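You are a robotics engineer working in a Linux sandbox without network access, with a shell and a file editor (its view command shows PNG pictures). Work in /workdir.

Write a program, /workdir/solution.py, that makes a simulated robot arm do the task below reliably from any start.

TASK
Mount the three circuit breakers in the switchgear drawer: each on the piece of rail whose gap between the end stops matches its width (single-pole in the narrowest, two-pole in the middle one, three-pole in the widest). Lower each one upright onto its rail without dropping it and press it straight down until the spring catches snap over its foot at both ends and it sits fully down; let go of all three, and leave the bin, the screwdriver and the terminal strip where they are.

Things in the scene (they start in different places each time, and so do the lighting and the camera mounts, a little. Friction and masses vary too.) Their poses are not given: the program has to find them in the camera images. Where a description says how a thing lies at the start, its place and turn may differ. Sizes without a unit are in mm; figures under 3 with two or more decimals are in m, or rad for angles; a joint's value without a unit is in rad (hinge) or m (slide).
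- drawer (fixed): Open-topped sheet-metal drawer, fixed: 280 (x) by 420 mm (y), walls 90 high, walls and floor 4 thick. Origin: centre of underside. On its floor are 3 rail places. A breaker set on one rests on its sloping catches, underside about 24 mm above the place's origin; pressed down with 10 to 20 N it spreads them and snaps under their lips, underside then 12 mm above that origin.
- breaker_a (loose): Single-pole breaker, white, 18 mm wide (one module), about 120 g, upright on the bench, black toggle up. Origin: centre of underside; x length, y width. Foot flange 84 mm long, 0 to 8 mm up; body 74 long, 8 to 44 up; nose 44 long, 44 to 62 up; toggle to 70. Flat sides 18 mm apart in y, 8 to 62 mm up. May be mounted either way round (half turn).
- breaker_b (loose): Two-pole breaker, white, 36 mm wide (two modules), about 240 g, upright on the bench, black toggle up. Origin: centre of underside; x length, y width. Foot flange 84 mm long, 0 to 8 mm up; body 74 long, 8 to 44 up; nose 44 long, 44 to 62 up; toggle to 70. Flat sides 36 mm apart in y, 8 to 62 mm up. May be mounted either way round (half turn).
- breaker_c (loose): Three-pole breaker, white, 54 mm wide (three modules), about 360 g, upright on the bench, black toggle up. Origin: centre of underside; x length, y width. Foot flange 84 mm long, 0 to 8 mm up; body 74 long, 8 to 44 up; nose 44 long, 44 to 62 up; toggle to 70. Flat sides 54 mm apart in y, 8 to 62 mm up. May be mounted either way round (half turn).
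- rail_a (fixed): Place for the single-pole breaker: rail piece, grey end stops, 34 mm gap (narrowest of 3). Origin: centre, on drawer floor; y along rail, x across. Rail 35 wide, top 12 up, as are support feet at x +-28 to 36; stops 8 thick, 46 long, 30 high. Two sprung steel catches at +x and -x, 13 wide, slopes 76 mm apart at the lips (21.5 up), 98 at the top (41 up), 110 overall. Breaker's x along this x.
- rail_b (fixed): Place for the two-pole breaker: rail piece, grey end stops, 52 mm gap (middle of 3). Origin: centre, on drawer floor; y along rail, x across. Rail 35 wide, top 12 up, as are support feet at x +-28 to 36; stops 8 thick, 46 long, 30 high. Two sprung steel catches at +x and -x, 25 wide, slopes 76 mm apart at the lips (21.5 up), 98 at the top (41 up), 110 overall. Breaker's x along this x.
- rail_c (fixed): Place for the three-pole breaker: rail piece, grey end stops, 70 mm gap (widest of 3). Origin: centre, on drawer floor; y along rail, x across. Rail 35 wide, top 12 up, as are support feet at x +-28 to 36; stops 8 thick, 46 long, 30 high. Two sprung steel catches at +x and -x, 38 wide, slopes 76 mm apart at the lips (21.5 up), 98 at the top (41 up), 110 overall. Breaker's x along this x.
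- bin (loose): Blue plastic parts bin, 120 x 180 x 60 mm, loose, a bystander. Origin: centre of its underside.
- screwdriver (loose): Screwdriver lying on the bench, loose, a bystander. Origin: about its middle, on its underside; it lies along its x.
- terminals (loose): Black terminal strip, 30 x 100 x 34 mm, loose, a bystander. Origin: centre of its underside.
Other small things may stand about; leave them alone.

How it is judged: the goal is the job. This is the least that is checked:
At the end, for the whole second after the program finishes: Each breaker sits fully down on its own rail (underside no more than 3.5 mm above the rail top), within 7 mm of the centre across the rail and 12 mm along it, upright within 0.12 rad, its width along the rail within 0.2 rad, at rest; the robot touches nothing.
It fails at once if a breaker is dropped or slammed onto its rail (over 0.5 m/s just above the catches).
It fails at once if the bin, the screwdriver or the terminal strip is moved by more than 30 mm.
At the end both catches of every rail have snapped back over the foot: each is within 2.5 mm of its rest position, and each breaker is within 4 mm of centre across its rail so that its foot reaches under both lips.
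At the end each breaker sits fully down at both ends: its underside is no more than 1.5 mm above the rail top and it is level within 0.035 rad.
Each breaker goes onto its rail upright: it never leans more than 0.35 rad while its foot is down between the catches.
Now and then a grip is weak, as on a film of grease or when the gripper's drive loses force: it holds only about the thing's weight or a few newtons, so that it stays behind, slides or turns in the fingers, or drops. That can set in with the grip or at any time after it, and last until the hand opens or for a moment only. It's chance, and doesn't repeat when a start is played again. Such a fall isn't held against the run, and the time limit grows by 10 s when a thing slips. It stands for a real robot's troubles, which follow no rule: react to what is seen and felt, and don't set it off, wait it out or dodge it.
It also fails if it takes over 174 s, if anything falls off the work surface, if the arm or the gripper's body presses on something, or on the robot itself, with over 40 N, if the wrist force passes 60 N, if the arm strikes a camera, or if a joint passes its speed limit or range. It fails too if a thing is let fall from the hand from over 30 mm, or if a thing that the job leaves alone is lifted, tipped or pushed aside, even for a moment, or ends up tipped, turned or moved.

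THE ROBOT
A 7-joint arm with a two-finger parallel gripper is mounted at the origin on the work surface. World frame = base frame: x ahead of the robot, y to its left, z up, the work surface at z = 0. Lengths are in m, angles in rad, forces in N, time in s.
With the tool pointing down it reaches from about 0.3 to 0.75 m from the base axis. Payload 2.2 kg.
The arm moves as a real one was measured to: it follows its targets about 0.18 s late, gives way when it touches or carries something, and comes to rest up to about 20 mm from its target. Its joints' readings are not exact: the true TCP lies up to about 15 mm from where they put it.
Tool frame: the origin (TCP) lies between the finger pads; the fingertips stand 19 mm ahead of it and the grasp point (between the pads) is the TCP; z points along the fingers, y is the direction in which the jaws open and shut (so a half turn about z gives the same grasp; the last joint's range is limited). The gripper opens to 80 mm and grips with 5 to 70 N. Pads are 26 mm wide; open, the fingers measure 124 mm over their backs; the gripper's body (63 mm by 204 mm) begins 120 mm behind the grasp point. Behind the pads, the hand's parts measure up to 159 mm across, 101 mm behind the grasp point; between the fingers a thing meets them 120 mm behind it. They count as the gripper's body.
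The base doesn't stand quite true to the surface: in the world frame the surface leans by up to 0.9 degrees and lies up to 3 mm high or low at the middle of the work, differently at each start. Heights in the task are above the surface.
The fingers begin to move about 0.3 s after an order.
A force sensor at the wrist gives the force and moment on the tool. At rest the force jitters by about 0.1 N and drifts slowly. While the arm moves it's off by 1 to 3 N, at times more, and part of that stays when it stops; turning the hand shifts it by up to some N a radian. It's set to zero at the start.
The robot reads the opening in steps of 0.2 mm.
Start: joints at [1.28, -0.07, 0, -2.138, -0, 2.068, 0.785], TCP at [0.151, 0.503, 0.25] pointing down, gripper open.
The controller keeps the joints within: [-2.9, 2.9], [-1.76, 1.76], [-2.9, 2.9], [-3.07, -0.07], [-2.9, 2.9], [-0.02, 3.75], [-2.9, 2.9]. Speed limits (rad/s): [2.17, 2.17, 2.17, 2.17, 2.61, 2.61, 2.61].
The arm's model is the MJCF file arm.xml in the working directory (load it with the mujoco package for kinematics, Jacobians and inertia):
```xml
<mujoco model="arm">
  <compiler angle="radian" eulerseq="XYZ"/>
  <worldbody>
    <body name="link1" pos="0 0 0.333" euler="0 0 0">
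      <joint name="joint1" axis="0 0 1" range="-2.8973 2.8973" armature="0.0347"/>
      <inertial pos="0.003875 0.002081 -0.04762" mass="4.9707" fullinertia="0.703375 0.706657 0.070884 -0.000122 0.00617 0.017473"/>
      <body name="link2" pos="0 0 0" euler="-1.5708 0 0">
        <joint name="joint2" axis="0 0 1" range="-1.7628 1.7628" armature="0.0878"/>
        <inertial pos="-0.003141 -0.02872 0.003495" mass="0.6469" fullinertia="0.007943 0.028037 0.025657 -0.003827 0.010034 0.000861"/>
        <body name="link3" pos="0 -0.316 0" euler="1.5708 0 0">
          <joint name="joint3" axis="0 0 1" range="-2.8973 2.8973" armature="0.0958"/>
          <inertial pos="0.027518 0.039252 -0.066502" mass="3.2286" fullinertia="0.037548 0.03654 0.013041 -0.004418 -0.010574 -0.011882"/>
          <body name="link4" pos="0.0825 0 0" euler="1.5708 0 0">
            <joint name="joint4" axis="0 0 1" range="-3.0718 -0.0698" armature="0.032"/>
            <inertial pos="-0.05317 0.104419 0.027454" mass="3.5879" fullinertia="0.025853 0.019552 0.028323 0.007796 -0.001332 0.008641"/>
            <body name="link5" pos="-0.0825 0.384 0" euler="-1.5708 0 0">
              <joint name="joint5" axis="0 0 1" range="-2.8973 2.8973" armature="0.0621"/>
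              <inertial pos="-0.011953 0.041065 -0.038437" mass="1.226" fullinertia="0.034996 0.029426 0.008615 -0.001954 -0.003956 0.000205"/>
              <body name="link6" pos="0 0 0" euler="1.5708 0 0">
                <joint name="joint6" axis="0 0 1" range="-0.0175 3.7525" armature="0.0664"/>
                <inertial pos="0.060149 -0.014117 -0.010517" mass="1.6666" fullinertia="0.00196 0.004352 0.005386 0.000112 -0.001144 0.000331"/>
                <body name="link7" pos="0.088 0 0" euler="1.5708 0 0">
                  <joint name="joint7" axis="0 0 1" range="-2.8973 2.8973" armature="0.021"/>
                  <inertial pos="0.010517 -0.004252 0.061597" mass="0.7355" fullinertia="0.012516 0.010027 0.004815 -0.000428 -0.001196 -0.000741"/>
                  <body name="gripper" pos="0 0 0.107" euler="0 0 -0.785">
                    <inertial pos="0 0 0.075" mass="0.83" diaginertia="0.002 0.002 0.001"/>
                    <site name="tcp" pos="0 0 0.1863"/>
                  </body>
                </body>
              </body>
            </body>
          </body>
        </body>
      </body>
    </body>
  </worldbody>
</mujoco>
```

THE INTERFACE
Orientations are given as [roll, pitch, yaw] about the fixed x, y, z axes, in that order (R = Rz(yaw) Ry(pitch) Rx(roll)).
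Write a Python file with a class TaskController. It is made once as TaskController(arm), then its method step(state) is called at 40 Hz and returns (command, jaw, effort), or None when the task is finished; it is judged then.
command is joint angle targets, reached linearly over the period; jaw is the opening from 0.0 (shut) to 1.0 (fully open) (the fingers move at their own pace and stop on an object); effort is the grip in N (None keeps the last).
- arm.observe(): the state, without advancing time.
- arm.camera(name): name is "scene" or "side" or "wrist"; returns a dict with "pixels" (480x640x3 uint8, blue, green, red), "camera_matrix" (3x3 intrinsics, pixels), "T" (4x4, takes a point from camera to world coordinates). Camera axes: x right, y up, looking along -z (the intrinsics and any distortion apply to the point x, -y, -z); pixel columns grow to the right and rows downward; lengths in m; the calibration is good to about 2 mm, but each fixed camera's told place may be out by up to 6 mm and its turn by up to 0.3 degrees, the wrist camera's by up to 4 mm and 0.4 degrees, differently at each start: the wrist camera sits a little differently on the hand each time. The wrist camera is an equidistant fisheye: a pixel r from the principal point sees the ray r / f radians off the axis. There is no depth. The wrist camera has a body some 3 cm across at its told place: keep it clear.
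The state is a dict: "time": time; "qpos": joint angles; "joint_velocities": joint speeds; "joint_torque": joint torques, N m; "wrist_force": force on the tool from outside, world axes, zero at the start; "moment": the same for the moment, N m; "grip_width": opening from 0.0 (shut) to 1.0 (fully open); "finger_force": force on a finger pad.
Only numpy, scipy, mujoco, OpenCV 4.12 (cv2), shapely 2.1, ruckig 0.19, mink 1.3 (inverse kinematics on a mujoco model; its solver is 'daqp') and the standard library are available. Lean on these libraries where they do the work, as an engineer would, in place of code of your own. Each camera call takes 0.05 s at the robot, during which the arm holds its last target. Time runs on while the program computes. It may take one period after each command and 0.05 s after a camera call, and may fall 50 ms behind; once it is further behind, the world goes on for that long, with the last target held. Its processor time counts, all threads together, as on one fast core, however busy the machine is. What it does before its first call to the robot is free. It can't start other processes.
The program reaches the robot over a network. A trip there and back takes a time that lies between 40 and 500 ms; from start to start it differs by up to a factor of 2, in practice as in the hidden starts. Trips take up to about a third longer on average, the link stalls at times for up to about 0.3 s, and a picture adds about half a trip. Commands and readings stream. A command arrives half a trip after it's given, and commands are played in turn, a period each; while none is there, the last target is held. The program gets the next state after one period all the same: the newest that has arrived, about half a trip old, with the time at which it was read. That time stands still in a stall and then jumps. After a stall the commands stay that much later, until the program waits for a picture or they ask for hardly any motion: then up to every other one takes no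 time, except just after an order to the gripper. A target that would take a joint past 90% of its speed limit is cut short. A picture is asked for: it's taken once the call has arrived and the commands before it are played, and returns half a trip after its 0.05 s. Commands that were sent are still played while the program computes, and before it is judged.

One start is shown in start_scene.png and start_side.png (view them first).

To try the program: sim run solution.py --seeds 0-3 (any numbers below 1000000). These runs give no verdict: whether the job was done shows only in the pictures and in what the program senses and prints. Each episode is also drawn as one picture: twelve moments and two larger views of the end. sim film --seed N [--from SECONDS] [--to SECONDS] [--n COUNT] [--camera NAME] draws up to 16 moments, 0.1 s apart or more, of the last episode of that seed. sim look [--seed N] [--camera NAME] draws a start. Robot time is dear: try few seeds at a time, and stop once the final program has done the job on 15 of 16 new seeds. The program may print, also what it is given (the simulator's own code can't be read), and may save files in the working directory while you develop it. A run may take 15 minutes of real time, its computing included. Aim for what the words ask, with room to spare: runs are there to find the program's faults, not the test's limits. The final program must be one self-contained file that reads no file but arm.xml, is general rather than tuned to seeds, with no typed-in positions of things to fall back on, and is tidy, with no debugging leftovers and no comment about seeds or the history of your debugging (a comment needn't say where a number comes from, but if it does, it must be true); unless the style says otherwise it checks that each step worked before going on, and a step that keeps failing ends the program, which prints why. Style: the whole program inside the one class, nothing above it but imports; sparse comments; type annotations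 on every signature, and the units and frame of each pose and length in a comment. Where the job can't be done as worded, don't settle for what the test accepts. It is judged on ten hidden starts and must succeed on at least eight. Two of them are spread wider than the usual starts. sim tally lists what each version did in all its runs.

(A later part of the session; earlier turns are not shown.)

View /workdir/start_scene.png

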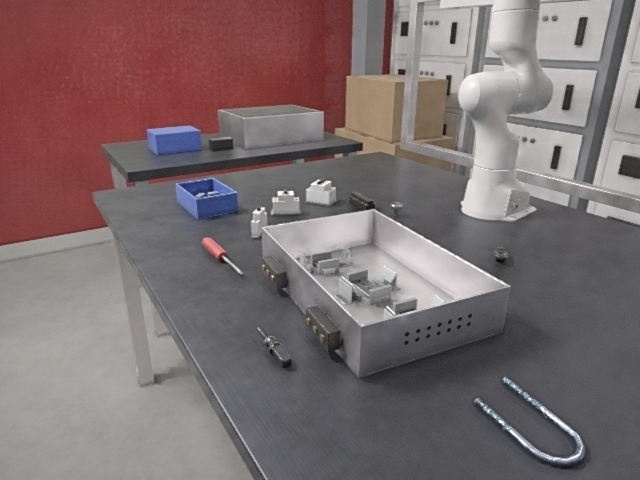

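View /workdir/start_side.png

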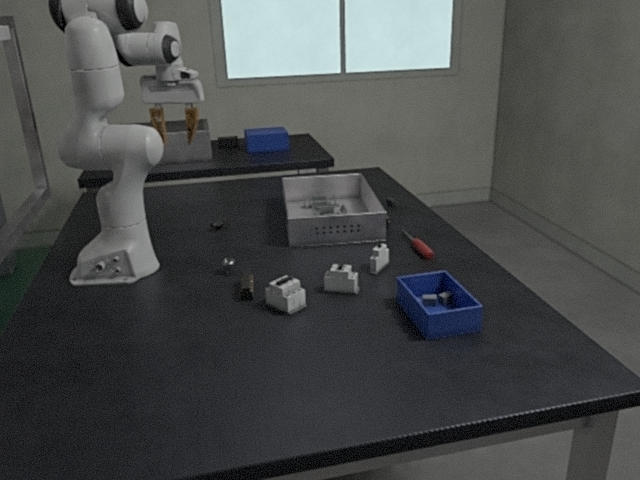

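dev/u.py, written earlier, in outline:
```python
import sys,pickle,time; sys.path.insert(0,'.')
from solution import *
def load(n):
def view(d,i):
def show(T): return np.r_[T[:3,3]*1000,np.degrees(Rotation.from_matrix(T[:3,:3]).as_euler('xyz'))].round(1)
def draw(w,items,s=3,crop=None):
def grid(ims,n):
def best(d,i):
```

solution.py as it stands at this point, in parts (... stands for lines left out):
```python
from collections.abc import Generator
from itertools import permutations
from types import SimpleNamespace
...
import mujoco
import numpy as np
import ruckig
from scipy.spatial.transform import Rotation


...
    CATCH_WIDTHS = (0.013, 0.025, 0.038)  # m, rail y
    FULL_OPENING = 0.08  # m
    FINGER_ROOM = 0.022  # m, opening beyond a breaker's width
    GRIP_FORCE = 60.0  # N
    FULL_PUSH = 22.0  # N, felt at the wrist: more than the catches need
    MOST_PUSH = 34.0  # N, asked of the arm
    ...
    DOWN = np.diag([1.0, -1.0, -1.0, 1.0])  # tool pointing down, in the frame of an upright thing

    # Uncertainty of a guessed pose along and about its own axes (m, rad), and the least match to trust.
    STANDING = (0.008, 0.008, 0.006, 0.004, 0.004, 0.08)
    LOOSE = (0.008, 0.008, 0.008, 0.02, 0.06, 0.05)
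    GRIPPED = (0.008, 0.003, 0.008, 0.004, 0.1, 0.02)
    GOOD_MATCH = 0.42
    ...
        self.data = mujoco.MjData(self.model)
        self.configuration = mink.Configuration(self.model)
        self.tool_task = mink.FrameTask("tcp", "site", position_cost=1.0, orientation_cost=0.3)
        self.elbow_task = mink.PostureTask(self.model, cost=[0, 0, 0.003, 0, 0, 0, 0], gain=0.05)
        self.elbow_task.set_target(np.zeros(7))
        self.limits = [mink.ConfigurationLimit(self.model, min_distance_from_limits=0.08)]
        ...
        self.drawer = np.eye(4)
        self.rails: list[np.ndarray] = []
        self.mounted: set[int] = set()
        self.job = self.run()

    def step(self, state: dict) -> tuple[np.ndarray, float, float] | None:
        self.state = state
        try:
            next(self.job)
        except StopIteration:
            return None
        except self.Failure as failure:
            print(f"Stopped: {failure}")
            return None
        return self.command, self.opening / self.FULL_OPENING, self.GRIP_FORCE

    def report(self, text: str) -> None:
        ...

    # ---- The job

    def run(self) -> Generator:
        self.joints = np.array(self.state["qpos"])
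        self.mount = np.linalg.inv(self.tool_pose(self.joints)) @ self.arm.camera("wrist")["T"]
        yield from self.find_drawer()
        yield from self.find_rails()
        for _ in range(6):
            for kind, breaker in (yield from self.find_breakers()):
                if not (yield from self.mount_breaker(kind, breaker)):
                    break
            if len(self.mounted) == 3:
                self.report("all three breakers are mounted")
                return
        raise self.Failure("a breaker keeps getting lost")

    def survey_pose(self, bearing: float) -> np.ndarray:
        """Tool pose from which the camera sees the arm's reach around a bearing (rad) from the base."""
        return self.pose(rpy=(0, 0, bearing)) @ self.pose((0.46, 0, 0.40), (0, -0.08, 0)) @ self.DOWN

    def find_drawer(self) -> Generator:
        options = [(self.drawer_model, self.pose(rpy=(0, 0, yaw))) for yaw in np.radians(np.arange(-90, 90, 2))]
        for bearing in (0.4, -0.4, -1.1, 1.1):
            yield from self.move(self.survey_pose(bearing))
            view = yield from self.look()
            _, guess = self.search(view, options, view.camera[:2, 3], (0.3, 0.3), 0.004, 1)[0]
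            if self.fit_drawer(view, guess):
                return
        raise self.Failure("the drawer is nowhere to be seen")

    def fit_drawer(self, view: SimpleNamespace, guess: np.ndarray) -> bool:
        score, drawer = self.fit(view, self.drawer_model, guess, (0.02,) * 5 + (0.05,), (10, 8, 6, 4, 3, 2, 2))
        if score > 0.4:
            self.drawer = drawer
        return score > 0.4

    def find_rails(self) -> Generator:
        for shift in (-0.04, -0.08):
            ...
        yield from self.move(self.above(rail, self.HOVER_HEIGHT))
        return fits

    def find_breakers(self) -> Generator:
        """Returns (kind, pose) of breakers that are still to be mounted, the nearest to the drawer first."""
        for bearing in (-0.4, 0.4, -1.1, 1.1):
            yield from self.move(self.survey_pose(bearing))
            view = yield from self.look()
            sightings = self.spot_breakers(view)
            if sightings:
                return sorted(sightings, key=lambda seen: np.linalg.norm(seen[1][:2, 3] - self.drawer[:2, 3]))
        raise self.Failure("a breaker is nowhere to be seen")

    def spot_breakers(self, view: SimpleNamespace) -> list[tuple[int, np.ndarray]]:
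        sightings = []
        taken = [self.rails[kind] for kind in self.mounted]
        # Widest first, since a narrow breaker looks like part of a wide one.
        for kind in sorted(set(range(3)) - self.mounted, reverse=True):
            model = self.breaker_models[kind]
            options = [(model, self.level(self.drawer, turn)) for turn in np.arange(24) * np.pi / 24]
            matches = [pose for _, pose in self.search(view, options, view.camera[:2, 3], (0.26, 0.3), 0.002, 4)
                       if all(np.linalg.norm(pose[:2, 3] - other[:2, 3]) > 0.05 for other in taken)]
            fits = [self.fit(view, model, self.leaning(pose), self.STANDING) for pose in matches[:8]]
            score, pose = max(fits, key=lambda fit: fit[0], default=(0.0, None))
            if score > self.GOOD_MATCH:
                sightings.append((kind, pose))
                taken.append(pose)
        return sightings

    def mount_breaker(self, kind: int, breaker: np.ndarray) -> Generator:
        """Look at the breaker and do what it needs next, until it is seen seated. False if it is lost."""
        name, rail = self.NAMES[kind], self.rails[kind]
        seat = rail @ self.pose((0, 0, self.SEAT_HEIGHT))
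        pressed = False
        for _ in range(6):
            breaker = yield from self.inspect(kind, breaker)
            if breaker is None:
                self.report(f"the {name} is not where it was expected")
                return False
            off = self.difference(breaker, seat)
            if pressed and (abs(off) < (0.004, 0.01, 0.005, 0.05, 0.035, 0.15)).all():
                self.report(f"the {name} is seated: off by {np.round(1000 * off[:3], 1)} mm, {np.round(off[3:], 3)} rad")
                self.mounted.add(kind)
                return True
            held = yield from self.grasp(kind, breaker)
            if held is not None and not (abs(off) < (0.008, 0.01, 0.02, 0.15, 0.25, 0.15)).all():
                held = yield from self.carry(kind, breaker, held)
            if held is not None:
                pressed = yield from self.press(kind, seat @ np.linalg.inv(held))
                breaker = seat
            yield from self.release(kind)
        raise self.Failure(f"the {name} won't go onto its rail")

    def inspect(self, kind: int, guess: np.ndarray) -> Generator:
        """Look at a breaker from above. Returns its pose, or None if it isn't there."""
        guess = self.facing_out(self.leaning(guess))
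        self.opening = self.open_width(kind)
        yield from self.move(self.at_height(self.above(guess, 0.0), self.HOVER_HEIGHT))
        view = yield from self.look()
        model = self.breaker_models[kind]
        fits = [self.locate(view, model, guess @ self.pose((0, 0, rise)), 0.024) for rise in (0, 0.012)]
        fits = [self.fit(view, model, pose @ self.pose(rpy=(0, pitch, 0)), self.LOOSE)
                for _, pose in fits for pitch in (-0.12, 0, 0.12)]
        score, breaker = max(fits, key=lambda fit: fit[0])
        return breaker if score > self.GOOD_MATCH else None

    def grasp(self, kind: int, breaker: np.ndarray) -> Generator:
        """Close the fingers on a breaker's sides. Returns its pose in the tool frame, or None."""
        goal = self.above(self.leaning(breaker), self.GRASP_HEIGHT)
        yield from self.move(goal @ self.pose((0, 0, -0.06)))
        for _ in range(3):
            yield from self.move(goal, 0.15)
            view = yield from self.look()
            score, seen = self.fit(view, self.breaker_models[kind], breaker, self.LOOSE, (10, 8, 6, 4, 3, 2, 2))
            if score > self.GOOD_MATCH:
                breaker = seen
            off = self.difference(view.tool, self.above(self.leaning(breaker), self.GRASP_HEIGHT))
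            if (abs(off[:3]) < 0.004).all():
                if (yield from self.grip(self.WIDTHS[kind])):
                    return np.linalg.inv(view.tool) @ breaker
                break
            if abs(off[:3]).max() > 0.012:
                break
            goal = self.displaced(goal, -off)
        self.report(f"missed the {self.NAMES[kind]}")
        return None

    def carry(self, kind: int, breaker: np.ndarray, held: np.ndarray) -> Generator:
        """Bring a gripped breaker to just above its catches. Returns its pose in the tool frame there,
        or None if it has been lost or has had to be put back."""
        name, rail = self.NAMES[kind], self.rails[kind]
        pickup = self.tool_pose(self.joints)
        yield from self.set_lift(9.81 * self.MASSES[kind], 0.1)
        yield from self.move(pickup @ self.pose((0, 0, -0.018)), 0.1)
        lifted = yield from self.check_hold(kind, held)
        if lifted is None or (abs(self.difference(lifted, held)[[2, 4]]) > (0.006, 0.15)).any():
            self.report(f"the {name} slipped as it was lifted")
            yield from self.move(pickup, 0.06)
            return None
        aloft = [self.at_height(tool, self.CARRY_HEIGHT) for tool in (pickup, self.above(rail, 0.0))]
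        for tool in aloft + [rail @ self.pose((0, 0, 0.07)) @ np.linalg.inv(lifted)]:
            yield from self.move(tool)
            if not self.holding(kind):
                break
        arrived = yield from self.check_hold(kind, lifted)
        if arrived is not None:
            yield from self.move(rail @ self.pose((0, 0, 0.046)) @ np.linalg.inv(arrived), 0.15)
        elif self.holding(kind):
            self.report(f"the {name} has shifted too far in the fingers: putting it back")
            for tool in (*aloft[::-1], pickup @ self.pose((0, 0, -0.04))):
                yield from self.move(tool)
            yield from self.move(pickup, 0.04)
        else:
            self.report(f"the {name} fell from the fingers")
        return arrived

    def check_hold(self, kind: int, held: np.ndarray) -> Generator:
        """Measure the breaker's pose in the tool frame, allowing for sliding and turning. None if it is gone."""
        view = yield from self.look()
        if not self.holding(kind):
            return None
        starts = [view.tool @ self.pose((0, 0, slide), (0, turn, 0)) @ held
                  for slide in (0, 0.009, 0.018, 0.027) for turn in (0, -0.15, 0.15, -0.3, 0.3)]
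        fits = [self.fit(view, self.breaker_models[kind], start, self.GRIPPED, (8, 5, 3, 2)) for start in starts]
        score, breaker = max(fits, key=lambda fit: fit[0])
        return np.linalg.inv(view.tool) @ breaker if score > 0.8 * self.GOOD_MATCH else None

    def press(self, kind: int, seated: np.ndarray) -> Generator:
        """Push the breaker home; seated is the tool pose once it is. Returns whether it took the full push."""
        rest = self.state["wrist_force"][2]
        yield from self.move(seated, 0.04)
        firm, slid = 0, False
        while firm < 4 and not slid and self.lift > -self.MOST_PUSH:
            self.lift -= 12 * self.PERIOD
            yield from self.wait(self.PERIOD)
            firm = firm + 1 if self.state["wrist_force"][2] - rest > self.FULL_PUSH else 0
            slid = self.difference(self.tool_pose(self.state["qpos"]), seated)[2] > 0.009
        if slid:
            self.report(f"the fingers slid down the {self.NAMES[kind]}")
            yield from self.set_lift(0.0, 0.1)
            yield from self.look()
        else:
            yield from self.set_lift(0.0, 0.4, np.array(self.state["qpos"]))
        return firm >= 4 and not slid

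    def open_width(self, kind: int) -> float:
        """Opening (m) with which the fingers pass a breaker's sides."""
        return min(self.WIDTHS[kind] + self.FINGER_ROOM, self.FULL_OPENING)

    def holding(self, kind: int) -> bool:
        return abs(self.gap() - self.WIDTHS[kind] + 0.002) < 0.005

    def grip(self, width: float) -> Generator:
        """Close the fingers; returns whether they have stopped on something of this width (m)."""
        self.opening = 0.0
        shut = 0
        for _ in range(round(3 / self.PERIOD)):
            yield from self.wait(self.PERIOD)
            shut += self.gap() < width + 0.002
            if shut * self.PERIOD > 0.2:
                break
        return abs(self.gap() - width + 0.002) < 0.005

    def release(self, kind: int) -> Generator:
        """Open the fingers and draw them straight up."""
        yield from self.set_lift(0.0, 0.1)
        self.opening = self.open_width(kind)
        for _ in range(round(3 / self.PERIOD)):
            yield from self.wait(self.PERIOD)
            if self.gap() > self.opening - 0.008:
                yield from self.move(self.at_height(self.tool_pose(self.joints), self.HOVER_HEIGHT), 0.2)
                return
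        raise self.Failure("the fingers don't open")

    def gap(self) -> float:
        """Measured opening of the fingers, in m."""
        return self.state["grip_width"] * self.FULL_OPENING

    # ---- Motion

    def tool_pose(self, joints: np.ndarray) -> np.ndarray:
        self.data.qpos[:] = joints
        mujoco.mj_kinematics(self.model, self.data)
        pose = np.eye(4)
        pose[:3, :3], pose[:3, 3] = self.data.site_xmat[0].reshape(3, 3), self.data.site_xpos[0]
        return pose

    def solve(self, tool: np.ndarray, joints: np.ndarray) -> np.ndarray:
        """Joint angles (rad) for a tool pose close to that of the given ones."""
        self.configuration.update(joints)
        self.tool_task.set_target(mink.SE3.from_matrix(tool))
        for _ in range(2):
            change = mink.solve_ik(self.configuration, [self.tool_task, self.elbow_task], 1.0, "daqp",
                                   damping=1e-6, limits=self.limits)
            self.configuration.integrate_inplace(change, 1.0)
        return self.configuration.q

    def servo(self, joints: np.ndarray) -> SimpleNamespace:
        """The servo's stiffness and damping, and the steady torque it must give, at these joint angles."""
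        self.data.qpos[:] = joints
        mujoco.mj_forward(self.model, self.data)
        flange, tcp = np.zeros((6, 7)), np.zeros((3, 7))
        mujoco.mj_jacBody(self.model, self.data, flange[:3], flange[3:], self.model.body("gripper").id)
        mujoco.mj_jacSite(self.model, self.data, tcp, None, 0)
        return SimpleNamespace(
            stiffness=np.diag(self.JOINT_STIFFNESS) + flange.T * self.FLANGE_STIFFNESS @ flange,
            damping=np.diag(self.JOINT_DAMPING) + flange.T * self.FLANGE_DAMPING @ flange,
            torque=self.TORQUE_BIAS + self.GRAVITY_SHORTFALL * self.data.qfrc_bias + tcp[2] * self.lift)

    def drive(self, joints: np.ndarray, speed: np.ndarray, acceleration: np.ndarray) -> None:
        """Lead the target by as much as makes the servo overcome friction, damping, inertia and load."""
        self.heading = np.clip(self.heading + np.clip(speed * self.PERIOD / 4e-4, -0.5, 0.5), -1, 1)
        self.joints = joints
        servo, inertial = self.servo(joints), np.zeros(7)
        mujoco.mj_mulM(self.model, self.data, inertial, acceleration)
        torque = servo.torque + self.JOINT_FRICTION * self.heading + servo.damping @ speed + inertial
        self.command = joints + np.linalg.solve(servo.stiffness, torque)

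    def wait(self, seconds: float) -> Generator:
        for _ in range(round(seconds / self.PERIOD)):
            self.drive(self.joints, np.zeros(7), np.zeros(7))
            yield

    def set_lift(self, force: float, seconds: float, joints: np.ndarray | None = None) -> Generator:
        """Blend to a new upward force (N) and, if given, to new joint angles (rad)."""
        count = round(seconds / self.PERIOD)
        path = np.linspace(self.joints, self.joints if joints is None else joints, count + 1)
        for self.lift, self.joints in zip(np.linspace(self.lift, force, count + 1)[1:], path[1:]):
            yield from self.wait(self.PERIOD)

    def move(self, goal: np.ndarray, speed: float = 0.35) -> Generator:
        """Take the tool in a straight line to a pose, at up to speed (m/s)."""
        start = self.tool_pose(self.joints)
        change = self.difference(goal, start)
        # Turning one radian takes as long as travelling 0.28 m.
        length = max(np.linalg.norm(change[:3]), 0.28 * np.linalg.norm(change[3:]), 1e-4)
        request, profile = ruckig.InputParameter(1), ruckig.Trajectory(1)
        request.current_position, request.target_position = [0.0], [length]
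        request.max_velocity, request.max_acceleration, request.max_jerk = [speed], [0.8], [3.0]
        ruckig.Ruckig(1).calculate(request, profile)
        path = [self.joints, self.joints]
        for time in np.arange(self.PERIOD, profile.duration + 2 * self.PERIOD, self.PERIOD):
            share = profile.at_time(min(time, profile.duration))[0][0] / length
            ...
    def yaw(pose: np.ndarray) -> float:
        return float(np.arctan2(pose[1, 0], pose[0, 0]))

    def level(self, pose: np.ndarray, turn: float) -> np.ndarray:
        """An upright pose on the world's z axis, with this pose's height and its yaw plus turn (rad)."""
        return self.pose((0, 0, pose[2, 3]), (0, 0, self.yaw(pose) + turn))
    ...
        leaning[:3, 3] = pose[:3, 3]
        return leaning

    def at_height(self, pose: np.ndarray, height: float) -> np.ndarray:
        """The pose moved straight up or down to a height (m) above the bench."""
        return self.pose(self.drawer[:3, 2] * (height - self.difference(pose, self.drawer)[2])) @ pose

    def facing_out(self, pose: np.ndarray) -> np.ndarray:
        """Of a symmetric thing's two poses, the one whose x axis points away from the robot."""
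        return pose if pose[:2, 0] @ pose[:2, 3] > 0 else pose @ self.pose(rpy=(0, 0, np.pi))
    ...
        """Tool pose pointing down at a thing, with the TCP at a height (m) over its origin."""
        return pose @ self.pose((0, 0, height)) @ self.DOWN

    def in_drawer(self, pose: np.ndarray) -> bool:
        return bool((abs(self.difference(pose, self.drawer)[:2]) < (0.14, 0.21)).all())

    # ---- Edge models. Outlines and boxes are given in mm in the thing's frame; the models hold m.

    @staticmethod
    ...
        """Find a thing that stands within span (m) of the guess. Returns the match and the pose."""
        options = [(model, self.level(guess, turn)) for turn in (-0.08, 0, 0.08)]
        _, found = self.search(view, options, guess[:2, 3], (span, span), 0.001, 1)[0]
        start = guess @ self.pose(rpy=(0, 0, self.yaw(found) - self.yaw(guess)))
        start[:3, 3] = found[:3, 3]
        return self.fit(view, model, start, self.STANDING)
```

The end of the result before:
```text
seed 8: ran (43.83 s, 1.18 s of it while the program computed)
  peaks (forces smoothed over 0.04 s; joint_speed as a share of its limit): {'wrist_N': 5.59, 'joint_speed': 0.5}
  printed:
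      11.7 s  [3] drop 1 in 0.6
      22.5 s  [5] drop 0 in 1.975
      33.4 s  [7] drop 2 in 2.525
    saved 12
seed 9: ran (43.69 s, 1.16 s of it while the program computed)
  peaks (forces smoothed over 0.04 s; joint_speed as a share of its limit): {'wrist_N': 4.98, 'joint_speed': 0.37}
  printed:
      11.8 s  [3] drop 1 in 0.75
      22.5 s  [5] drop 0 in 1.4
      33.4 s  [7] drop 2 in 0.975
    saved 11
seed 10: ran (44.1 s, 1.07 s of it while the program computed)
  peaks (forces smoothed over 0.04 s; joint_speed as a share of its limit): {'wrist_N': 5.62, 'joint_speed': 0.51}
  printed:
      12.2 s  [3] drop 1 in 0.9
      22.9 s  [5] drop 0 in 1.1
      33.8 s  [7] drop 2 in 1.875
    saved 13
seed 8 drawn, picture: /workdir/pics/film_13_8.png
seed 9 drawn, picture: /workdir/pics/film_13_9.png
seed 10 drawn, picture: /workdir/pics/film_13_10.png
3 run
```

```bash
cd /workdir; python - <<'EOF'
import sys; sys.path.insert(0,'dev')
from u import *
grid([load(n)['views'][i]['picture']['pixels'] for i in (-2,-1) for n in (12,11,13)],3)
EOF
```

View /workdir/m.png

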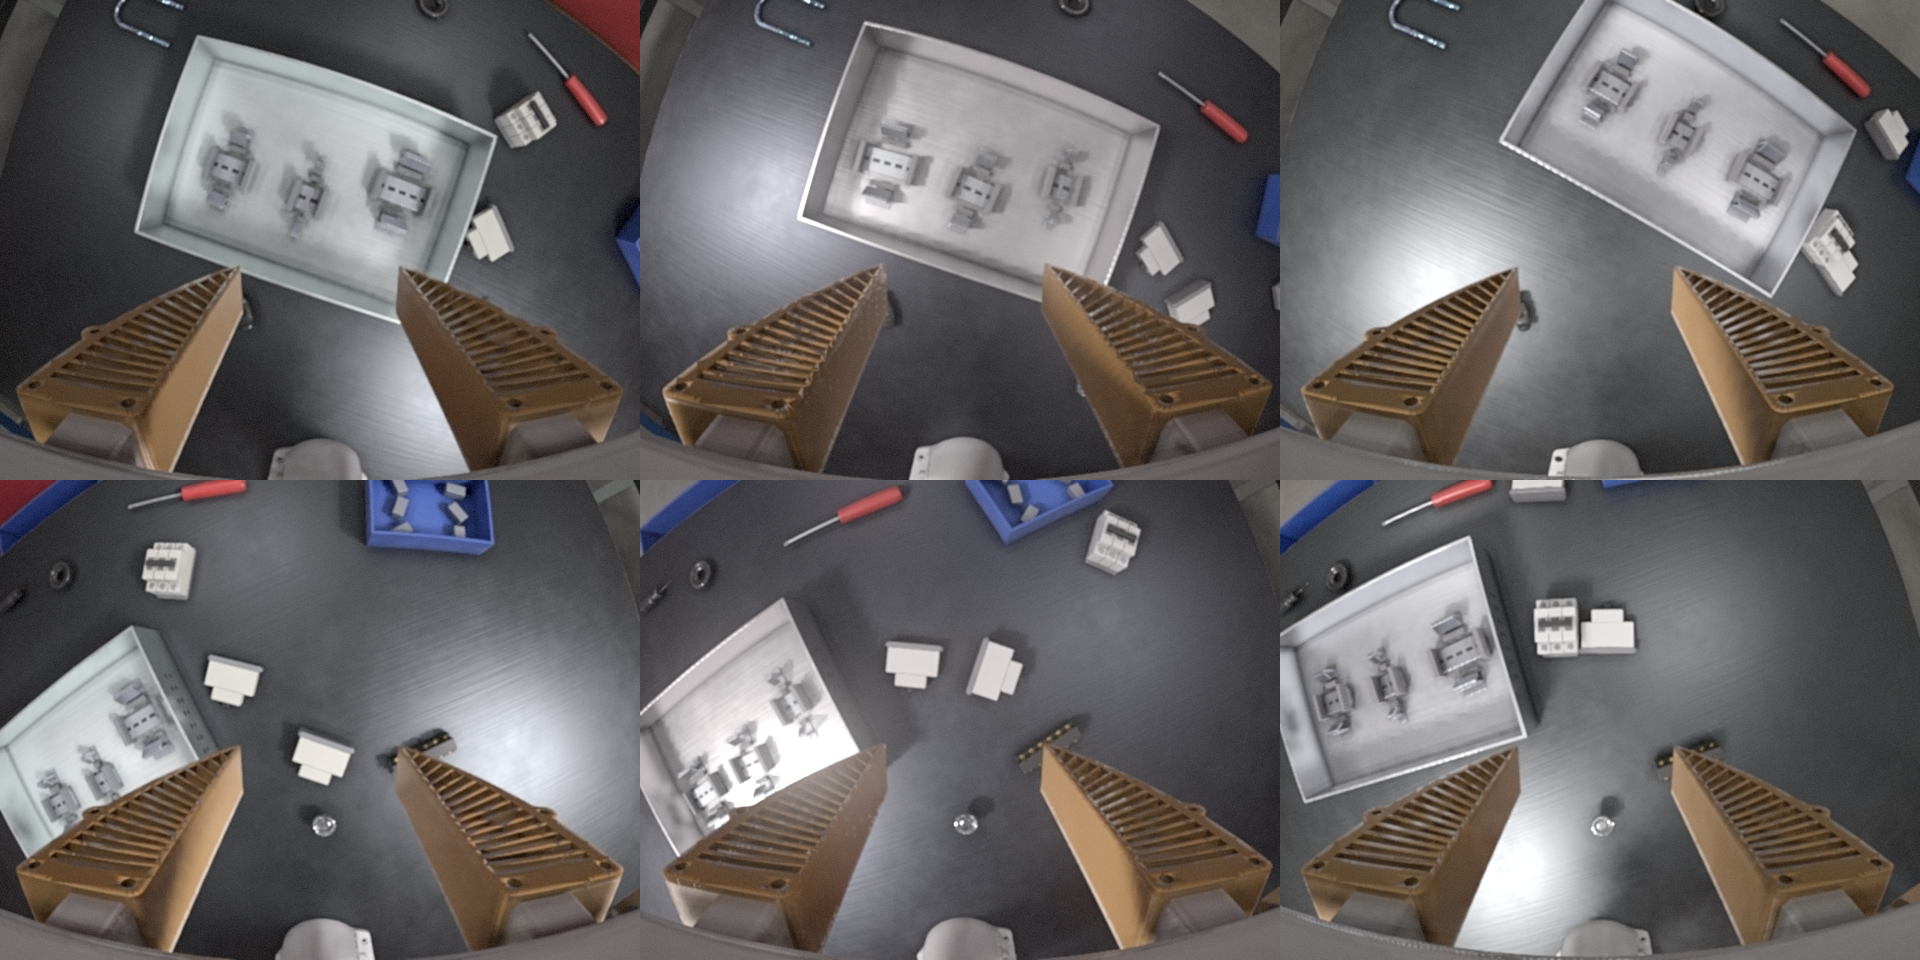

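```bash
cd /workdir; python - <<'EOF'
s=open('solution.py').read()
def between(a,b,new):
    global s
    i=s.index(a); j=s.index(b,i); s=s[:i]+new+s[j:]
s=s.replace("from collections.abc import Generator","from collections.abc import Callable, Generator").replace("from scipy.spatial","from scipy.interpolate import CubicSpline\nfrom scipy.spatial")
between("    def run(self)","    def fit_drawer",'''    def run(self) -> Generator:
        self.joints = np.array(self.state["qpos"])
        self.mount = np.linalg.inv(self.tool_pose(self.joints)) @ self.arm.camera("wrist")["T"]
        yield from self.find_drawer()
        yield from self.find_rails()
        for _ in range(8):
            for kind, breaker in (yield from self.find_breakers()):
                if not (yield from self.mount_breaker(kind, breaker)):
                    break
            if len(self.mounted) == 3:
                self.report("all three breakers are mounted")
                return
        raise self.Failure("a breaker keeps getting lost")

    def survey(self, bearing: float, radius: float) -> Generator:
        """Look down from high above the point at a bearing (rad) and radius (m) from the base."""
        yield from self.move(self.pose(rpy=(0, 0, bearing)) @ self.pose((radius, 0, 0.4), (0, -0.1, 0)) @ self.DOWN)
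        return (yield from self.look())

    def survey_points(self, side: int) -> list[tuple[float, float]]:
        """Bearings (rad) and radii (m) that cover the arm's reach, starting to its left (1) or right (-1)."""
        ahead = [(sign * side * 0.4, radius) for radius in (0.47, 0.6, 0.34) for sign in (1, -1)]
        return ahead + [(side * 1.1, 0.47), (-side * 1.1, 0.47)]

    def find_drawer(self) -> Generator:
        options = [(self.drawer_model, self.pose(rpy=(0, 0, yaw))) for yaw in np.radians(np.arange(-90, 90, 2))]
        for point in self.survey_points(1):
            view = yield from self.survey(*point)
            _, guess = self.search(view, options, view.camera[:2, 3], (0.3, 0.3), 0.004, 1)[0]
            if self.fit_drawer(view, guess):
                return
        raise self.Failure("the drawer is nowhere to be seen")

''')
between("    def find_breakers","    def check_hold",'''    def find_breakers(self) -> Generator:
        """Returns (kind, pose) of breakers that are still to be mounted, the nearest to the drawer first."""
        for point in self.survey_points(-1):
            view = yield from self.survey(*point)
            sightings = self.spot_breakers(view)
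            if sightings:
                return sorted(sightings, key=lambda seen: np.linalg.norm(seen[1][:2, 3] - self.drawer[:2, 3]))
        raise self.Failure("a breaker is nowhere to be seen, upright or on its side")

    def spot_breakers(self, view: SimpleNamespace) -> list[tuple[int, np.ndarray]]:
        sightings = {}
        taken = [self.rails[kind] for kind in self.mounted]
        # Widest first, since a narrow breaker looks like part of a wide one.
        for kind in sorted(set(range(3)) - self.mounted, reverse=True):
            score, pose = self.spot(view, kind, self.drawer, taken)
            if score > self.GOOD_MATCH:
                sightings[kind] = pose
                taken.append(pose)
        # On their sides all kinds look much alike, so only the best match is followed up.
        fallen = [(*self.spot(view, kind, self.drawer @ self.on_side(kind), taken), kind)
                  for kind in set(self.homes) - self.mounted - set(sightings)]
        score, pose, kind = max(fallen, key=lambda match: match[0], default=(0.0, None, None))
        if score > self.GOOD_MATCH:
            return [(kind, pose)]
        for kind, pose in sightings.items():
            self.homes.setdefault(kind, pose)
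        return list(sightings.items())

    def spot(self, view: SimpleNamespace, kind: int, stance: np.ndarray,
             taken: list[np.ndarray]) -> tuple[float, np.ndarray | None]:
        """Best match in the view for a breaker that rests as stance does, away from the poses taken."""
        model = self.breaker_models[kind]
        turns = np.arange(48 if self.lying(stance) else 24) * np.pi / 24
        options = [(model, self.level(stance, turn)) for turn in turns]
        avoid = taken + [pose for other, pose in self.mistaken if other == kind]
        starts = []
        for _, pose in self.search(view, options, 1.08 * view.camera[:2, 3], (0.26, 0.3), 0.002, 4):
            if all(np.linalg.norm(pose[:2, 3] - other[:2, 3]) > 0.04 for other in avoid):
                starts.append(self.leaning(pose))
                if len(starts) == 8:
                    break
        fits = [self.fit(view, model, start, self.RESTING) for start in starts]
        return max(fits, key=lambda fit: fit[0], default=(0.0, None))

    def mount_breaker(self, kind: int, guess: np.ndarray) -> Generator:
        """Look at the breaker and do what it needs next, until it is seen seated. False if it is lost."""
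        name = self.NAMES[kind]
        seat = self.rails[kind] @ self.pose((0, 0, self.SEAT_HEIGHT))
        pressed = False
        for attempt in range(9):
            breaker = yield from self.inspect(kind, guess)
            if breaker is None:
                self.report(f"the {name} is not where it was expected")
                self.mistaken = self.mistaken + [(kind, guess)] if attempt == 0 else []
                return False
            off = self.difference(self.facing(breaker, seat[:3, 0]), seat)
            if pressed and (abs(off) < (0.004, 0.01, 0.005, 0.05, 0.035, 0.15)).all():
                self.report(f"the {name} is seated, {np.round(1000 * off[:3], 1)} mm from its rail's centre")
                self.mounted.add(kind)
                return True
            on_rail = (abs(off) < (0.008, 0.01, 0.02, 0.15, 0.25, 0.15)).all()
            if self.lying(breaker) and self.close(breaker, self.turning_place(kind), 0.03, 0.4):
                guess = yield from self.stand_up(kind, breaker)
            elif self.lying(breaker) or not (on_rail or self.close(breaker, self.homes[kind], 0.02, np.inf)):
                guess = yield from self.take_home(kind, breaker)
            else:
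                if not on_rail:
                    self.homes[kind] = breaker
                guess, pressed = yield from self.install(kind, breaker, seat, on_rail)
            if guess is None:
                self.report(f"the {name} fell from the fingers")
                self.mistaken = []
                return False
        raise self.Failure(f"the {name} won't go onto its rail")

    def inspect(self, kind: int, guess: np.ndarray) -> Generator:
        """Look at a breaker from above. Returns its pose, or None if it isn't there."""
        guess = self.leaning(guess)
        if self.lying(guess):
            self.opening, tool = self.FULL_OPENING, self.facing(guess @ self.side_hold(kind, 0.0), guess[:3, 3])
        else:
            guess = self.facing(guess, guess[:3, 3])
            self.opening, tool = self.WIDTHS[kind] + self.FINGER_ROOM, self.above(guess, 0.0)
        yield from self.move(self.at_height(tool, self.HOVER_HEIGHT))
        view = yield from self.look()
        model = self.breaker_models[kind]
        found = [self.locate(view, model, self.pose((0, 0, rise)) @ guess, 0.024)[1] for rise in (0, 0.012)]
        tilts = ((0, 0), (0, -0.12), (0, 0.12), (-0.2, 0), (0.2, 0))
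        fits = [self.fit(view, model, pose @ self.pose(rpy=(*tilt, 0)), self.LOOSE) for pose in found for tilt in tilts]
        score, breaker = max(fits, key=lambda fit: fit[0])
        wider = [] if self.lying(guess) else set(range(kind + 1, 3)) - self.mounted
        rivals = [self.locate(view, self.breaker_models[other], guess, 0.024)[0] for other in wider]
        return breaker if score > max([self.GOOD_MATCH, *rivals]) else None

    def install(self, kind: int, breaker: np.ndarray, seat: np.ndarray, on_rail: bool) -> Generator:
        """Take a breaker by its sides and press it into its seat. Returns where it should now be (None
        if it fell) and whether it took the full push."""
        width, pressed = self.WIDTHS[kind], False
        held = yield from self.grasp(kind, breaker, self.above(np.eye(4), self.GRASP_HEIGHT), width, self.FINGER_ROOM)
        if held is not None and not on_rail:
            held = yield from self.carry(kind, held)
            if held is None and not self.holding(width):
                breaker = None
        if held is not None:
            breaker, pressed = seat, (yield from self.press(kind, seat @ np.linalg.inv(held)))
        # Fingers that have slid down may be between the end stops, with little room to open.
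        yield from self.release(width, self.FINGER_ROOM if pressed or held is None else 0.006)
        return breaker, pressed

    def grasp(self, kind: int, breaker: np.ndarray, hold: np.ndarray, width: float, room: float) -> Generator:
        """Grip a breaker where it has this width (m), with the tool at the pose hold in its frame.
        Returns its pose in the tool frame, or None."""
        self.opening = width + room
        goal = self.leaning(breaker) @ hold
        yield from self.move(goal @ self.pose((0, 0, -0.06)))
        for _ in range(3):
            yield from self.move(goal, 0.15)
            view = yield from self.look()
            score, seen = self.fit(view, self.breaker_models[kind], breaker, self.LOOSE, (10, 8, 6, 4, 3, 2, 2))
            if score > self.GOOD_MATCH:
                breaker = seen
            off = self.difference(view.tool, self.leaning(breaker) @ hold)
            if abs(off[:3]).max() < 0.004 and (yield from self.grip(width)):
                return np.linalg.inv(view.tool) @ breaker
            if not 0.004 <= abs(off[:3]).max() < 0.012:
                break
            goal = self.displaced(goal, -off)
        self.report(f"missed the {self.NAMES[kind]}")
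        return None

    def carry(self, kind: int, held: np.ndarray) -> Generator:
        """Bring a gripped breaker to just above its catches. Returns its pose in the tool frame there,
        or None if it has fallen or has had to be put back."""
        name, width, rail = self.NAMES[kind], self.WIDTHS[kind], self.rails[kind]
        pickup = self.tool_pose(self.joints)
        yield from self.set_lift(9.81 * self.MASSES[kind], 0.1)
        yield from self.move(pickup @ self.pose((0, 0, -0.018)), 0.1)
        lifted = yield from self.check_hold(kind, held)
        if lifted is None or self.grip_weak() or not self.close(lifted, held, 0.008, 0.15):
            self.report(f"the grip on the {name} is not holding")
            if self.holding(width):
                yield from self.move(pickup, 0.06)
            return None
        aloft = [self.at_height(tool, self.CARRY_HEIGHT) for tool in (pickup, self.above(rail, 0.0))]
        for tool in (*aloft, rail @ self.pose((0, 0, 0.07)) @ np.linalg.inv(lifted)):
            if self.holding(width):
                yield from self.move(tool)
        arrived = yield from self.check_hold(kind, lifted)
        if arrived is not None:
            yield from self.move(rail @ self.pose((0, 0, 0.046)) @ np.linalg.inv(arrived), 0.15)
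        elif self.holding(width):
            self.report(f"the {name} has shifted too far in the fingers and goes back")
            for tool in (*aloft[::-1], pickup @ self.pose((0, 0, -0.04))):
                yield from self.move(tool)
            yield from self.move(pickup, 0.04)
        return arrived

''')
s=s.replace("        if not self.holding(kind):\n            return None","        if not self.holding(self.WIDTHS[kind]):\n            return None")
between("    def press(","    def gap(",'''    def press(self, kind: int, seated: np.ndarray) -> Generator:
        """Push the breaker home; seated is the tool pose once it is. Returns whether it took the full push."""
        rest = self.state["wrist_force"][2]

        def slipping() -> bool:
            too_low = self.difference(self.tool_pose(self.state["qpos"]), seated)[2] > 0.009
            return too_low or self.grip_weak() or not self.holding(self.WIDTHS[kind])

        yield from self.move(seated, 0.04, slipping)
        firm = 0  # periods in a row at full push; the snap itself gives a brief peak
        while firm < 4 and self.lift > -self.MOST_PUSH and not slipping():
            self.lift -= 12 * self.PERIOD
            yield from self.wait(self.PERIOD)
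            firm = firm + 1 if self.state["wrist_force"][2] - rest > self.FULL_PUSH else 0
        if firm < 4:
            self.report(f"the grip on the {self.NAMES[kind]} gave way under the push")
        yield from self.set_lift(0.0, 0.4, np.array(self.state["qpos"]))
        return firm == 4

    # ---- Fallen breakers. They are taken by the nose, so that the fingers stay within their outline.

    def take_home(self, kind: int, breaker: np.ndarray) -> Generator:
        """Take a breaker back to the free spot where it started. Returns where it should now be."""
        self.report(f"taking the {self.NAMES[kind]} back to where it started")
        if self.lying(breaker):
            hold, place = self.side_hold(kind, 0.0), self.turning_place(kind)
        else:
            hold, place = self.pose((0, 0, 0.047 + self.FINGERTIP), (0, 0, np.pi / 2)) @ self.DOWN, self.homes[kind]
        hold = np.linalg.inv(breaker) @ self.facing(breaker @ hold, breaker[:3, 3])
        if not self.lying(breaker) and (place @ hold)[:2, 0] @ place[:2, 3] < 0:
            place = self.facing(place, -place[:3, 0])
        return (yield from self.transfer(kind, breaker, hold, place))

    def stand_up(self, kind: int, breaker: np.ndarray) -> Generator:
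        """Turn a lying breaker upright, the hand leaning away from the drawer both to take it and to
        set it down. Returns where it should now be."""
        self.report(f"standing the {self.NAMES[kind]} up")
        return (yield from self.transfer(kind, breaker, self.side_hold(kind, 0.6), self.standing_place(kind)))

    def transfer(self, kind: int, breaker: np.ndarray, hold: np.ndarray, place: np.ndarray) -> Generator:
        """Move a breaker by its nose to the pose place. Returns where it should now be, None if it fell."""
        held = yield from self.grasp(kind, breaker, hold, self.NOSE_LENGTH, self.NOSE_ROOM)
        if held is not None:
            goal = self.pose((0, 0, -0.001)) @ place @ hold
            yield from self.set_lift(9.81 * self.MASSES[kind], 0.1)
            aloft = [self.at_height(tool, self.CARRY_HEIGHT) for tool in (self.tool_pose(self.joints), goal)]
            for tool, speed in ((aloft[0], 0.25), (aloft[1], 0.35), (self.pose((0, 0, 0.025)) @ goal, 0.25), (goal, 0.05)):
                if self.holding(self.NOSE_LENGTH):
                    yield from self.move(tool, speed)
            yield from self.look()
            breaker = place if self.holding(self.NOSE_LENGTH) else None
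        yield from self.release(self.NOSE_LENGTH, self.NOSE_ROOM)
        return breaker

    def on_side(self, kind: int) -> np.ndarray:
        """Pose of a breaker lying on its side, y up, relative to one standing at the same spot."""
        return self.pose((0, 0.035, self.WIDTHS[kind] / 2), (np.pi / 2, 0, 0))

    def standing_place(self, kind: int) -> np.ndarray:
        """The breaker's starting spot, x along the line from the base and y away from the drawer."""
        home = self.homes[kind][:3, 3]
        place = self.leaning(self.pose(home, (0, 0, np.arctan2(home[1], home[0]))))
        return place if place[:3, 1] @ (home - self.drawer[:3, 3]) > 0 else self.facing(place, -home)

    def turning_place(self, kind: int) -> np.ndarray:
        """The breaker lying at its starting spot with its toggle away from the drawer."""
        return self.standing_place(kind) @ self.pose(rpy=(0, 0, np.pi)) @ self.on_side(kind)

    def side_hold(self, kind: int, tilt: float) -> np.ndarray:
        """Tool pose in a lying breaker's frame, on its nose and leaning towards the toggle by tilt (rad).
        The pads' corners just clear the bench and the breaker's shoulder."""
        tip = (0, 0.003 + 0.013 * np.sin(tilt) - self.WIDTHS[kind] / 2, 0.046 + 0.013 * np.cos(tilt))
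        return (self.pose(tip, (0, -np.pi / 2, np.pi / 2)) @ self.pose(rpy=(0, -tilt, 0))
                @ self.pose((0, 0, -self.FINGERTIP)))

    # ---- Fingers

    def grip(self, width: float) -> Generator:
        """Close the fingers; returns whether they have stopped on something of this width (m)."""
        self.opening = 0.0
        shut = 0
        for _ in range(round(3 / self.PERIOD)):
            yield from self.wait(self.PERIOD)
            shut += self.gap() < width + 0.002
            if shut * self.PERIOD > 0.2:
                break
        return self.holding(width)

    def release(self, width: float, room: float) -> Generator:
        """Open the fingers to width + room (m), if they are on something, and draw them away."""
        yield from self.set_lift(0.0, 0.1)
        self.opening = width + room if self.gap() > 0.008 else 0.0
        for _ in range(round(3 / self.PERIOD)):
            if self.gap() > self.opening - room / 3:
                break
            yield from self.wait(self.PERIOD)
        else:
            raise self.Failure("the fingers don't open")
        tool = self.tool_pose(self.joints)
        if tool[2, 2] > -0.9:
            tool = tool @ self.pose((0, 0, -0.05))
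            yield from self.move(tool, 0.15)
        if tool[2, 3] < self.at_height(tool, self.HOVER_HEIGHT)[2, 3]:
            yield from self.move(self.at_height(tool, self.HOVER_HEIGHT), 0.2)
        self.opening = max(self.opening, width + self.FINGER_ROOM)

    def holding(self, width: float) -> bool:
        """Whether the fingers are closed on this width (m); the pads give by a few mm."""
        return -0.008 < self.gap() - width < 0.003

    def grip_weak(self) -> bool:
        return max(self.finger_forces) < 0.25 * self.GRIP_FORCE

''')
between("    def move(","    def look(",'''    def plan(self, goal: np.ndarray) -> tuple[CubicSpline, float]:
        """Joint angles (rad) along a straight path to a tool pose, from 0 to 1, and its length (m)."""
        start = self.tool_pose(self.joints)
        shift = goal[:3, 3] - start[:3, 3]
        swing = np.arctan2(goal[1, 3], goal[0, 3]) - np.arctan2(start[1, 3], start[0, 3])
        # Turn the way that keeps the last joint in range.
        turn = self.yaw(goal) - self.yaw(start)
        turn += 2 * np.pi * np.round((self.joints[6] + swing - turn) / (2 * np.pi))
        tilt = self.difference(goal, self.pose(rpy=(0, 0, turn)) @ start) * (0, 0, 0, 1, 1, 1)
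        # Turning one radian counts as travelling 0.28 m.
        length = max(np.linalg.norm(shift), 0.28 * np.hypot(turn, np.linalg.norm(tilt)), 1e-4)
        shares = np.linspace(0, 1, 3 + int(length / 0.03))
        path = [self.joints]
        for share in shares[1:]:
            tool = self.pose(rpy=(0, 0, share * turn)) @ self.displaced(start, share * tilt)
            tool[:3, 3] = start[:3, 3] + share * shift
            path.append(self.solve(tool, path[-1]))
        if not self.close(self.tool_pose(path[-1]), goal, 0.005, 0.05):
            raise self.Failure(f"the point {goal[:3, 3].round(2)} is out of reach")
        return CubicSpline(shares, path), length

    def move(self, goal: np.ndarray, speed: float = 0.35, abort: Callable[[], bool] = lambda: False) -> Generator:
        """Take the tool in a straight line to a pose, at up to speed (m/s)."""
        path, length = self.plan(goal)
        steepest = max(abs(path(path.x, 1)).max(), 1e-4)
        request, profile = ruckig.InputParameter(1), ruckig.Trajectory(1)
        request.current_position, request.target_position = [0.0], [1.0]
        request.max_velocity = [min(speed / length, self.JOINT_SPEED / steepest)]
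        request.max_acceleration, request.max_jerk = [0.8 / length], [3.0 / length]
        ruckig.Ruckig(1).calculate(request, profile)
        for time in np.arange(self.PERIOD, profile.duration + self.PERIOD, self.PERIOD):
            if abort():
                return
            (share,), (rate,), (gain,) = profile.at_time(min(time, profile.duration))
            self.drive(path(share), path(share, 1) * rate, path(share, 1) * gain + path(share, 2) * rate ** 2)
            yield

''')
s=s.replace("        for _ in range(2):\n            change = mink","        for _ in range(3):\n            change = mink").replace("gain=0.05)","gain=0.1)")
between("    def level(","    def at_height",'''    def close(self, pose: np.ndarray, other: np.ndarray, distance: float, angle: float) -> bool:
        """Whether two poses are within a distance (m) and an angle (rad) of each other."""
        off = self.difference(pose, other)
        return np.linalg.norm(off[:3]) < distance and np.linalg.norm(off[3:]) < angle

    @staticmethod
    def lying(breaker: np.ndarray) -> bool:
        return breaker[2, 1] > 0.7

    def level(self, pose: np.ndarray, turn: float) -> np.ndarray:
        """A level pose on the world's z axis, with this pose's height and stance, and its yaw plus turn (rad)."""
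        return self.pose((0, 0, pose[2, 3]), (np.pi / 2 * self.lying(pose), 0, self.yaw(pose) + turn))

    def leaning(self, pose: np.ndarray) -> np.ndarray:
        """The same place, stance and yaw, square to the bench."""
        leaning = self.drawer @ self.level(pose, -self.yaw(self.drawer))
        leaning[:3, 3] = pose[:3, 3]
        return leaning

''')
between("    def facing_out","    def above",'''    def facing(self, pose: np.ndarray, direction: np.ndarray) -> np.ndarray:
        """The pose or its half turn about its own z, whichever has its x along a world direction."""
        return pose if pose[:2, 0] @ direction[:2] > 0 else pose @ self.pose(rpy=(0, 0, np.pi))

''')
between("    def in_drawer","    # ---- Edge models","")
s=s.replace('''        start = guess @ self.pose(rpy=(0, 0, self.yaw(found) - self.yaw(guess)))
        start[:3, 3] = found[:3, 3]
        return self.fit(view, model, start, self.STANDING)''','''        return self.fit(view, model, self.leaning(found), self.RESTING)''')
s=s.replace("    STANDING = ","    RESTING = ").replace("LOOSE = (0.008, 0.008, 0.008, 0.02, 0.06, 0.05)","LOOSE = (0.008, 0.008, 0.008, 0.04, 0.06, 0.05)")
s=s.replace("    GRIP_FORCE =","    NOSE_LENGTH = 0.044  # m, breaker x\n    NOSE_ROOM = 0.016  # m, opening beyond the nose\n    FINGERTIP = 0.019  # m, beyond the TCP\n    JOINT_SPEED = 1.3  # rad/s\n    GRIP_FORCE =",1)
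s=s.replace("        self.job = self.run()","        self.homes: dict[int, np.ndarray] = {}  # where each breaker started\n        self.mistaken: list[tuple[int, np.ndarray]] = []  # sightings that a closer look ruled out\n        self.finger_forces: deque[float] = deque(maxlen=8)  # N, the latest readings\n        self.job = self.run()")
s=s.replace("from collections.abc","from collections import deque\nfrom collections.abc")
s=s.replace("        self.state = state\n","        self.state = state\n        self.finger_forces.append(state[\"finger_force\"])\n")
s=s.replace("self.command, self.opening / self.FULL_OPENING,","self.command, min(self.opening / self.FULL_OPENING, 1.0),")
open('solution.py','w').write(s)
EOF
cat > dev/t2.py <<'EOF'
import sys; sys.path.insert(0,'dev')
from u import *
print(c.side_hold(0,0).round(3),c.side_hold(0,.6).round(3),sep='\n')
for n in (12,11,13):
    d=load(n)
    for i in (-2,-1):
        w=view(d,i);t=time.time()
        print(n,i,[(round(s,2),show(T)[[0,1,2,5]].tolist()) for k in range(3) for s,T in [c.spot(w,k,c.drawer,[])]],round(time.time()-t,2));t=time.time()
        print('   side',[(round(s,2),show(T)[[0,1,2,5]].tolist()) for k in range(3) for s,T in [c.spot(w,k,c.drawer@c.on_side(k),[])]],round(time.time()-t,2))
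for n in range(5,11):
    d=load(n)
    for i in (0,8):
        w=view(d,i)
        print(n,i,'up',[round(c.spot(w,k,c.drawer,[])[0],2) for k in range(3)],'side',[round(c.spot(w,k,c.drawer@c.on_side(k),[])[0],2) for k in range(3)])
# reachability of the righting moves
for r in (.36,.42,.5,.6,.68,.72,.75):
  for az in (-.2,-.8):
    c.homes={0:c.pose((r*np.cos(az),r*np.sin(az),0))};c.joints=np.array([0,0,0,-2,0,2,.785])
    try:
        P=c.turning_place(0);a=P@c.side_hold(0,.6);b=c.standing_place(0)@c.side_hold(0,.6);Q=[]
        for g in (c.at_height(P@c.side_hold(0,0),.135),a@c.pose((0,0,-.06)),a,c.at_height(a,.17),c.at_height(b,.17),b,b@c.pose((0,0,-.05)),c.at_height(c.above(c.homes[0],0),.135)):
            p,l=c.plan(g);c.joints=p(1.);Q.append(c.joints)
        print(r,az,Q[2].round(2),Q[5].round(2),Q[-1].round(2))
    except c.Failure as e: print(r,az,len(Q),e)
EOF
python dev/t2.py
```

```text
[[ 0.    -1.    -0.     0.   ]
 [ 0.     0.    -1.     0.013]
 [ 1.     0.     0.     0.059]
 [ 0.     0.     0.     1.   ]]
[[-0.    -1.    -0.     0.   ]
 [-0.565  0.    -0.825  0.017]
 [ 0.825  0.    -0.565  0.067]
 [ 0.     0.     0.     1.   ]]
12 -2 [(0.45, [718.1, -41.0, 6.5, 148.2]), (0.48, [714.9, -50.1, 3.8, 148.3]), (0.54, [701.6, -50.2, 20.0, 148.4])] 1.35
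   side [(0.42, [735.6, -36.2, 23.4, -33.4]), (0.43, [730.7, -31.0, 25.9, -33.4]), (0.33, [721.7, -25.7, 29.3, -25.9])] 1.95
12 -1 [(0.45, [689.1, -73.3, 5.4, 148.2]), (0.47, [693.3, -65.9, 6.7, 147.3]), (0.52, [697.2, -58.2, 9.4, 148.5])] 1.07
   side [(0.59, [373.8, -172.8, 38.4, -131.0]), (0.57, [375.0, -173.3, 34.1, -131.1]), (0.57, [376.0, -174.0, 29.9, -131.1])] 1.46
11 -2 [(0.32, [472.1, 311.0, 8.3, 96.3]), (0.28, [442.3, 295.9, 2.8, 5.5]), (0.23, [456.5, 293.2, 8.0, 7.1])] 0.91
   side [(0.37, [490.8, 316.5, 0.2, -85.8]), (0.3, [494.1, 312.9, 17.5, -93.1]), (0.3, [490.1, 301.3, 34.3, -85.6])] 1.48
11 -1 [(0.5, [578.2, -480.9, 7.9, 137.9]), (0.36, [558.7, -500.8, 10.5, 138.7]), (0.53, [564.3, -490.8, 15.0, 138.8])] 0.92
   side [(0.72, [466.2, -223.0, 42.0, -40.8]), (0.65, [466.6, -223.4, 33.5, -40.7]), (0.58, [467.2, -223.4, 27.8, -40.7])] 1.4
13 -2 [(0.26, [605.3, 124.7, 11.3, 169.7]), (0.26, [593.5, 237.9, 12.9, 167.9]), (0.25, [579.5, 1.1, 4.0, -2.2])] 1.06
   side [(0.45, [444.7, -14.6, 18.5, -96.5]), (0.5, [439.4, -38.3, 27.8, -96.4]), (0.47, [441.5, -20.7, 36.9, -96.4])] 1.63
13 -1 [(0.48, [540.5, -187.7, 8.5, 159.1]), (0.45, [550.2, -161.8, 10.7, 159.4]), (0.59, [546.6, -170.7, 11.9, 159.1])] 1.02
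   side [(0.7, [485.5, -221.1, 24.2, 68.4]), (0.65, [485.6, -221.0, 15.9, 68.4]), (0.61, [485.7, -221.0, 9.4, 68.5])] 1.63
5 0 up [0.23, 0.27, 0.27] side [0.32, 0.27, 0.33]
5 8 up [0.55, 0.48, 0.51] side [0.37, 0.34, 0.35]
6 0 up [0.3, 0.3, 0.24] side [0.25, 0.3, 0.32]
6 8 up [0.54, 0.56, 0.59] side [0.4, 0.38, 0.36]
7 0 up [0.26, 0.25, 0.27] side [0.35, 0.28, 0.25]
7 8 up [0.56, 0.56, 0.55] side [0.41, 0.36, 0.35]
8 0 up [0.25, 0.3, 0.23] side [0.25, 0.21, 0.24]
8 8 up [0.53, 0.57, 0.54] side [0.38, 0.35, 0.35]
9 0 up [0.24, 0.27, 0.25] side [0.4, 0.34, 0.36]
9 8 up [0.48, 0.54, 0.55] side [0.48, 0.49, 0.51]
10 0 up [0.3, 0.23, 0.23] side [0.4, 0.31, 0.24]
10 8 up [0.49, 0.51, 0.58] side [0.39, 0.37, 0.32]
0.36 -0.2 [-0.59  0.12 -0.01 -2.63  0.8   2.33  1.27] [-0.78  0.25  0.01 -2.48  0.83  1.92 -2.  ] [-0.29 -0.44  0.1  -2.79  0.06  2.35  0.54]
0.36 -0.8 [-1.2   0.13 -0.01 -2.63  0.8   2.32  1.26] [-1.39  0.25  0.01 -2.47  0.83  1.91 -2.  ] [-0.86 -0.44  0.06 -2.79  0.04  2.35 -0.04]
0.42 -0.2 [-0.55  0.23 -0.   -2.46  0.79  2.3   1.34] [-0.71  0.35 -0.   -2.31  0.87  1.9  -1.93] [-0.24 -0.25  0.04 -2.61  0.01  2.37  0.58]
0.42 -0.8 [-1.15  0.24 -0.   -2.46  0.8   2.29  1.34] [-1.31  0.35 -0.   -2.31  0.87  1.89 -1.93] [-0.84 -0.25  0.04 -2.61  0.01  2.37 -0.03]
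0.5 -0.2 [-0.51  0.39  0.   -2.21  0.76  2.25  1.45] [-0.64  0.49 -0.   -2.07  0.89  1.86 -1.83] [-0.21 -0.02  0.01 -2.36  0.    2.34  0.59]
0.5 -0.8 [-1.11  0.39  0.   -2.21  0.77  2.24  1.44] [-1.25  0.5  -0.   -2.07  0.89  1.85 -1.83] [-0.82 -0.02  0.01 -2.36  0.    2.34 -0.02]
0.6 -0.2 [-0.47  0.6   0.01 -1.86  0.71  2.16  1.59] [-0.59  0.7   0.   -1.71  0.9   1.79 -1.68] [-0.19  0.25 -0.01 -1.99  0.    2.24  0.58]
0.6 -0.8 [-1.08  0.6   0.01 -1.86  0.71  2.15  1.59] [-1.19  0.71  0.   -1.71  0.9   1.79 -1.68] [-0.79  0.25 -0.01 -1.99  0.    2.24 -0.02]
0.68 -0.2 [-0.45  0.8   0.01 -1.5   0.66  2.05  1.72] [-0.55  0.92  0.   -1.33  0.9   1.71 -1.53] [-0.18  0.48 -0.02 -1.64  0.01  2.12  0.58]
0.68 -0.8 [-1.06  0.81  0.01 -1.5   0.66  2.04  1.71] [-1.16  0.92  0.   -1.32  0.9   1.71 -1.54] [-0.78  0.48 -0.02 -1.64  0.01  2.12 -0.02]
0.72 -0.2 [-0.45  0.93  0.01 -1.27  0.63  1.97  1.79] [-0.54  1.07  0.   -1.06  0.89  1.65 -1.44] [-0.18  0.62 -0.02 -1.42  0.02  2.03  0.58]
0.72 -0.8 [-1.05  0.94  0.01 -1.27  0.64  1.97  1.79] [-1.14  1.08  0.   -1.05  0.9   1.64 -1.44] [-0.78  0.62 -0.03 -1.42  0.02  2.03 -0.02]
0.75 -0.2 6 the point [ 0.72 -0.21  0.1 ] is out of reach
0.75 -0.8 6 the point [ 0.48 -0.58  0.1 ] is out of reach
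```

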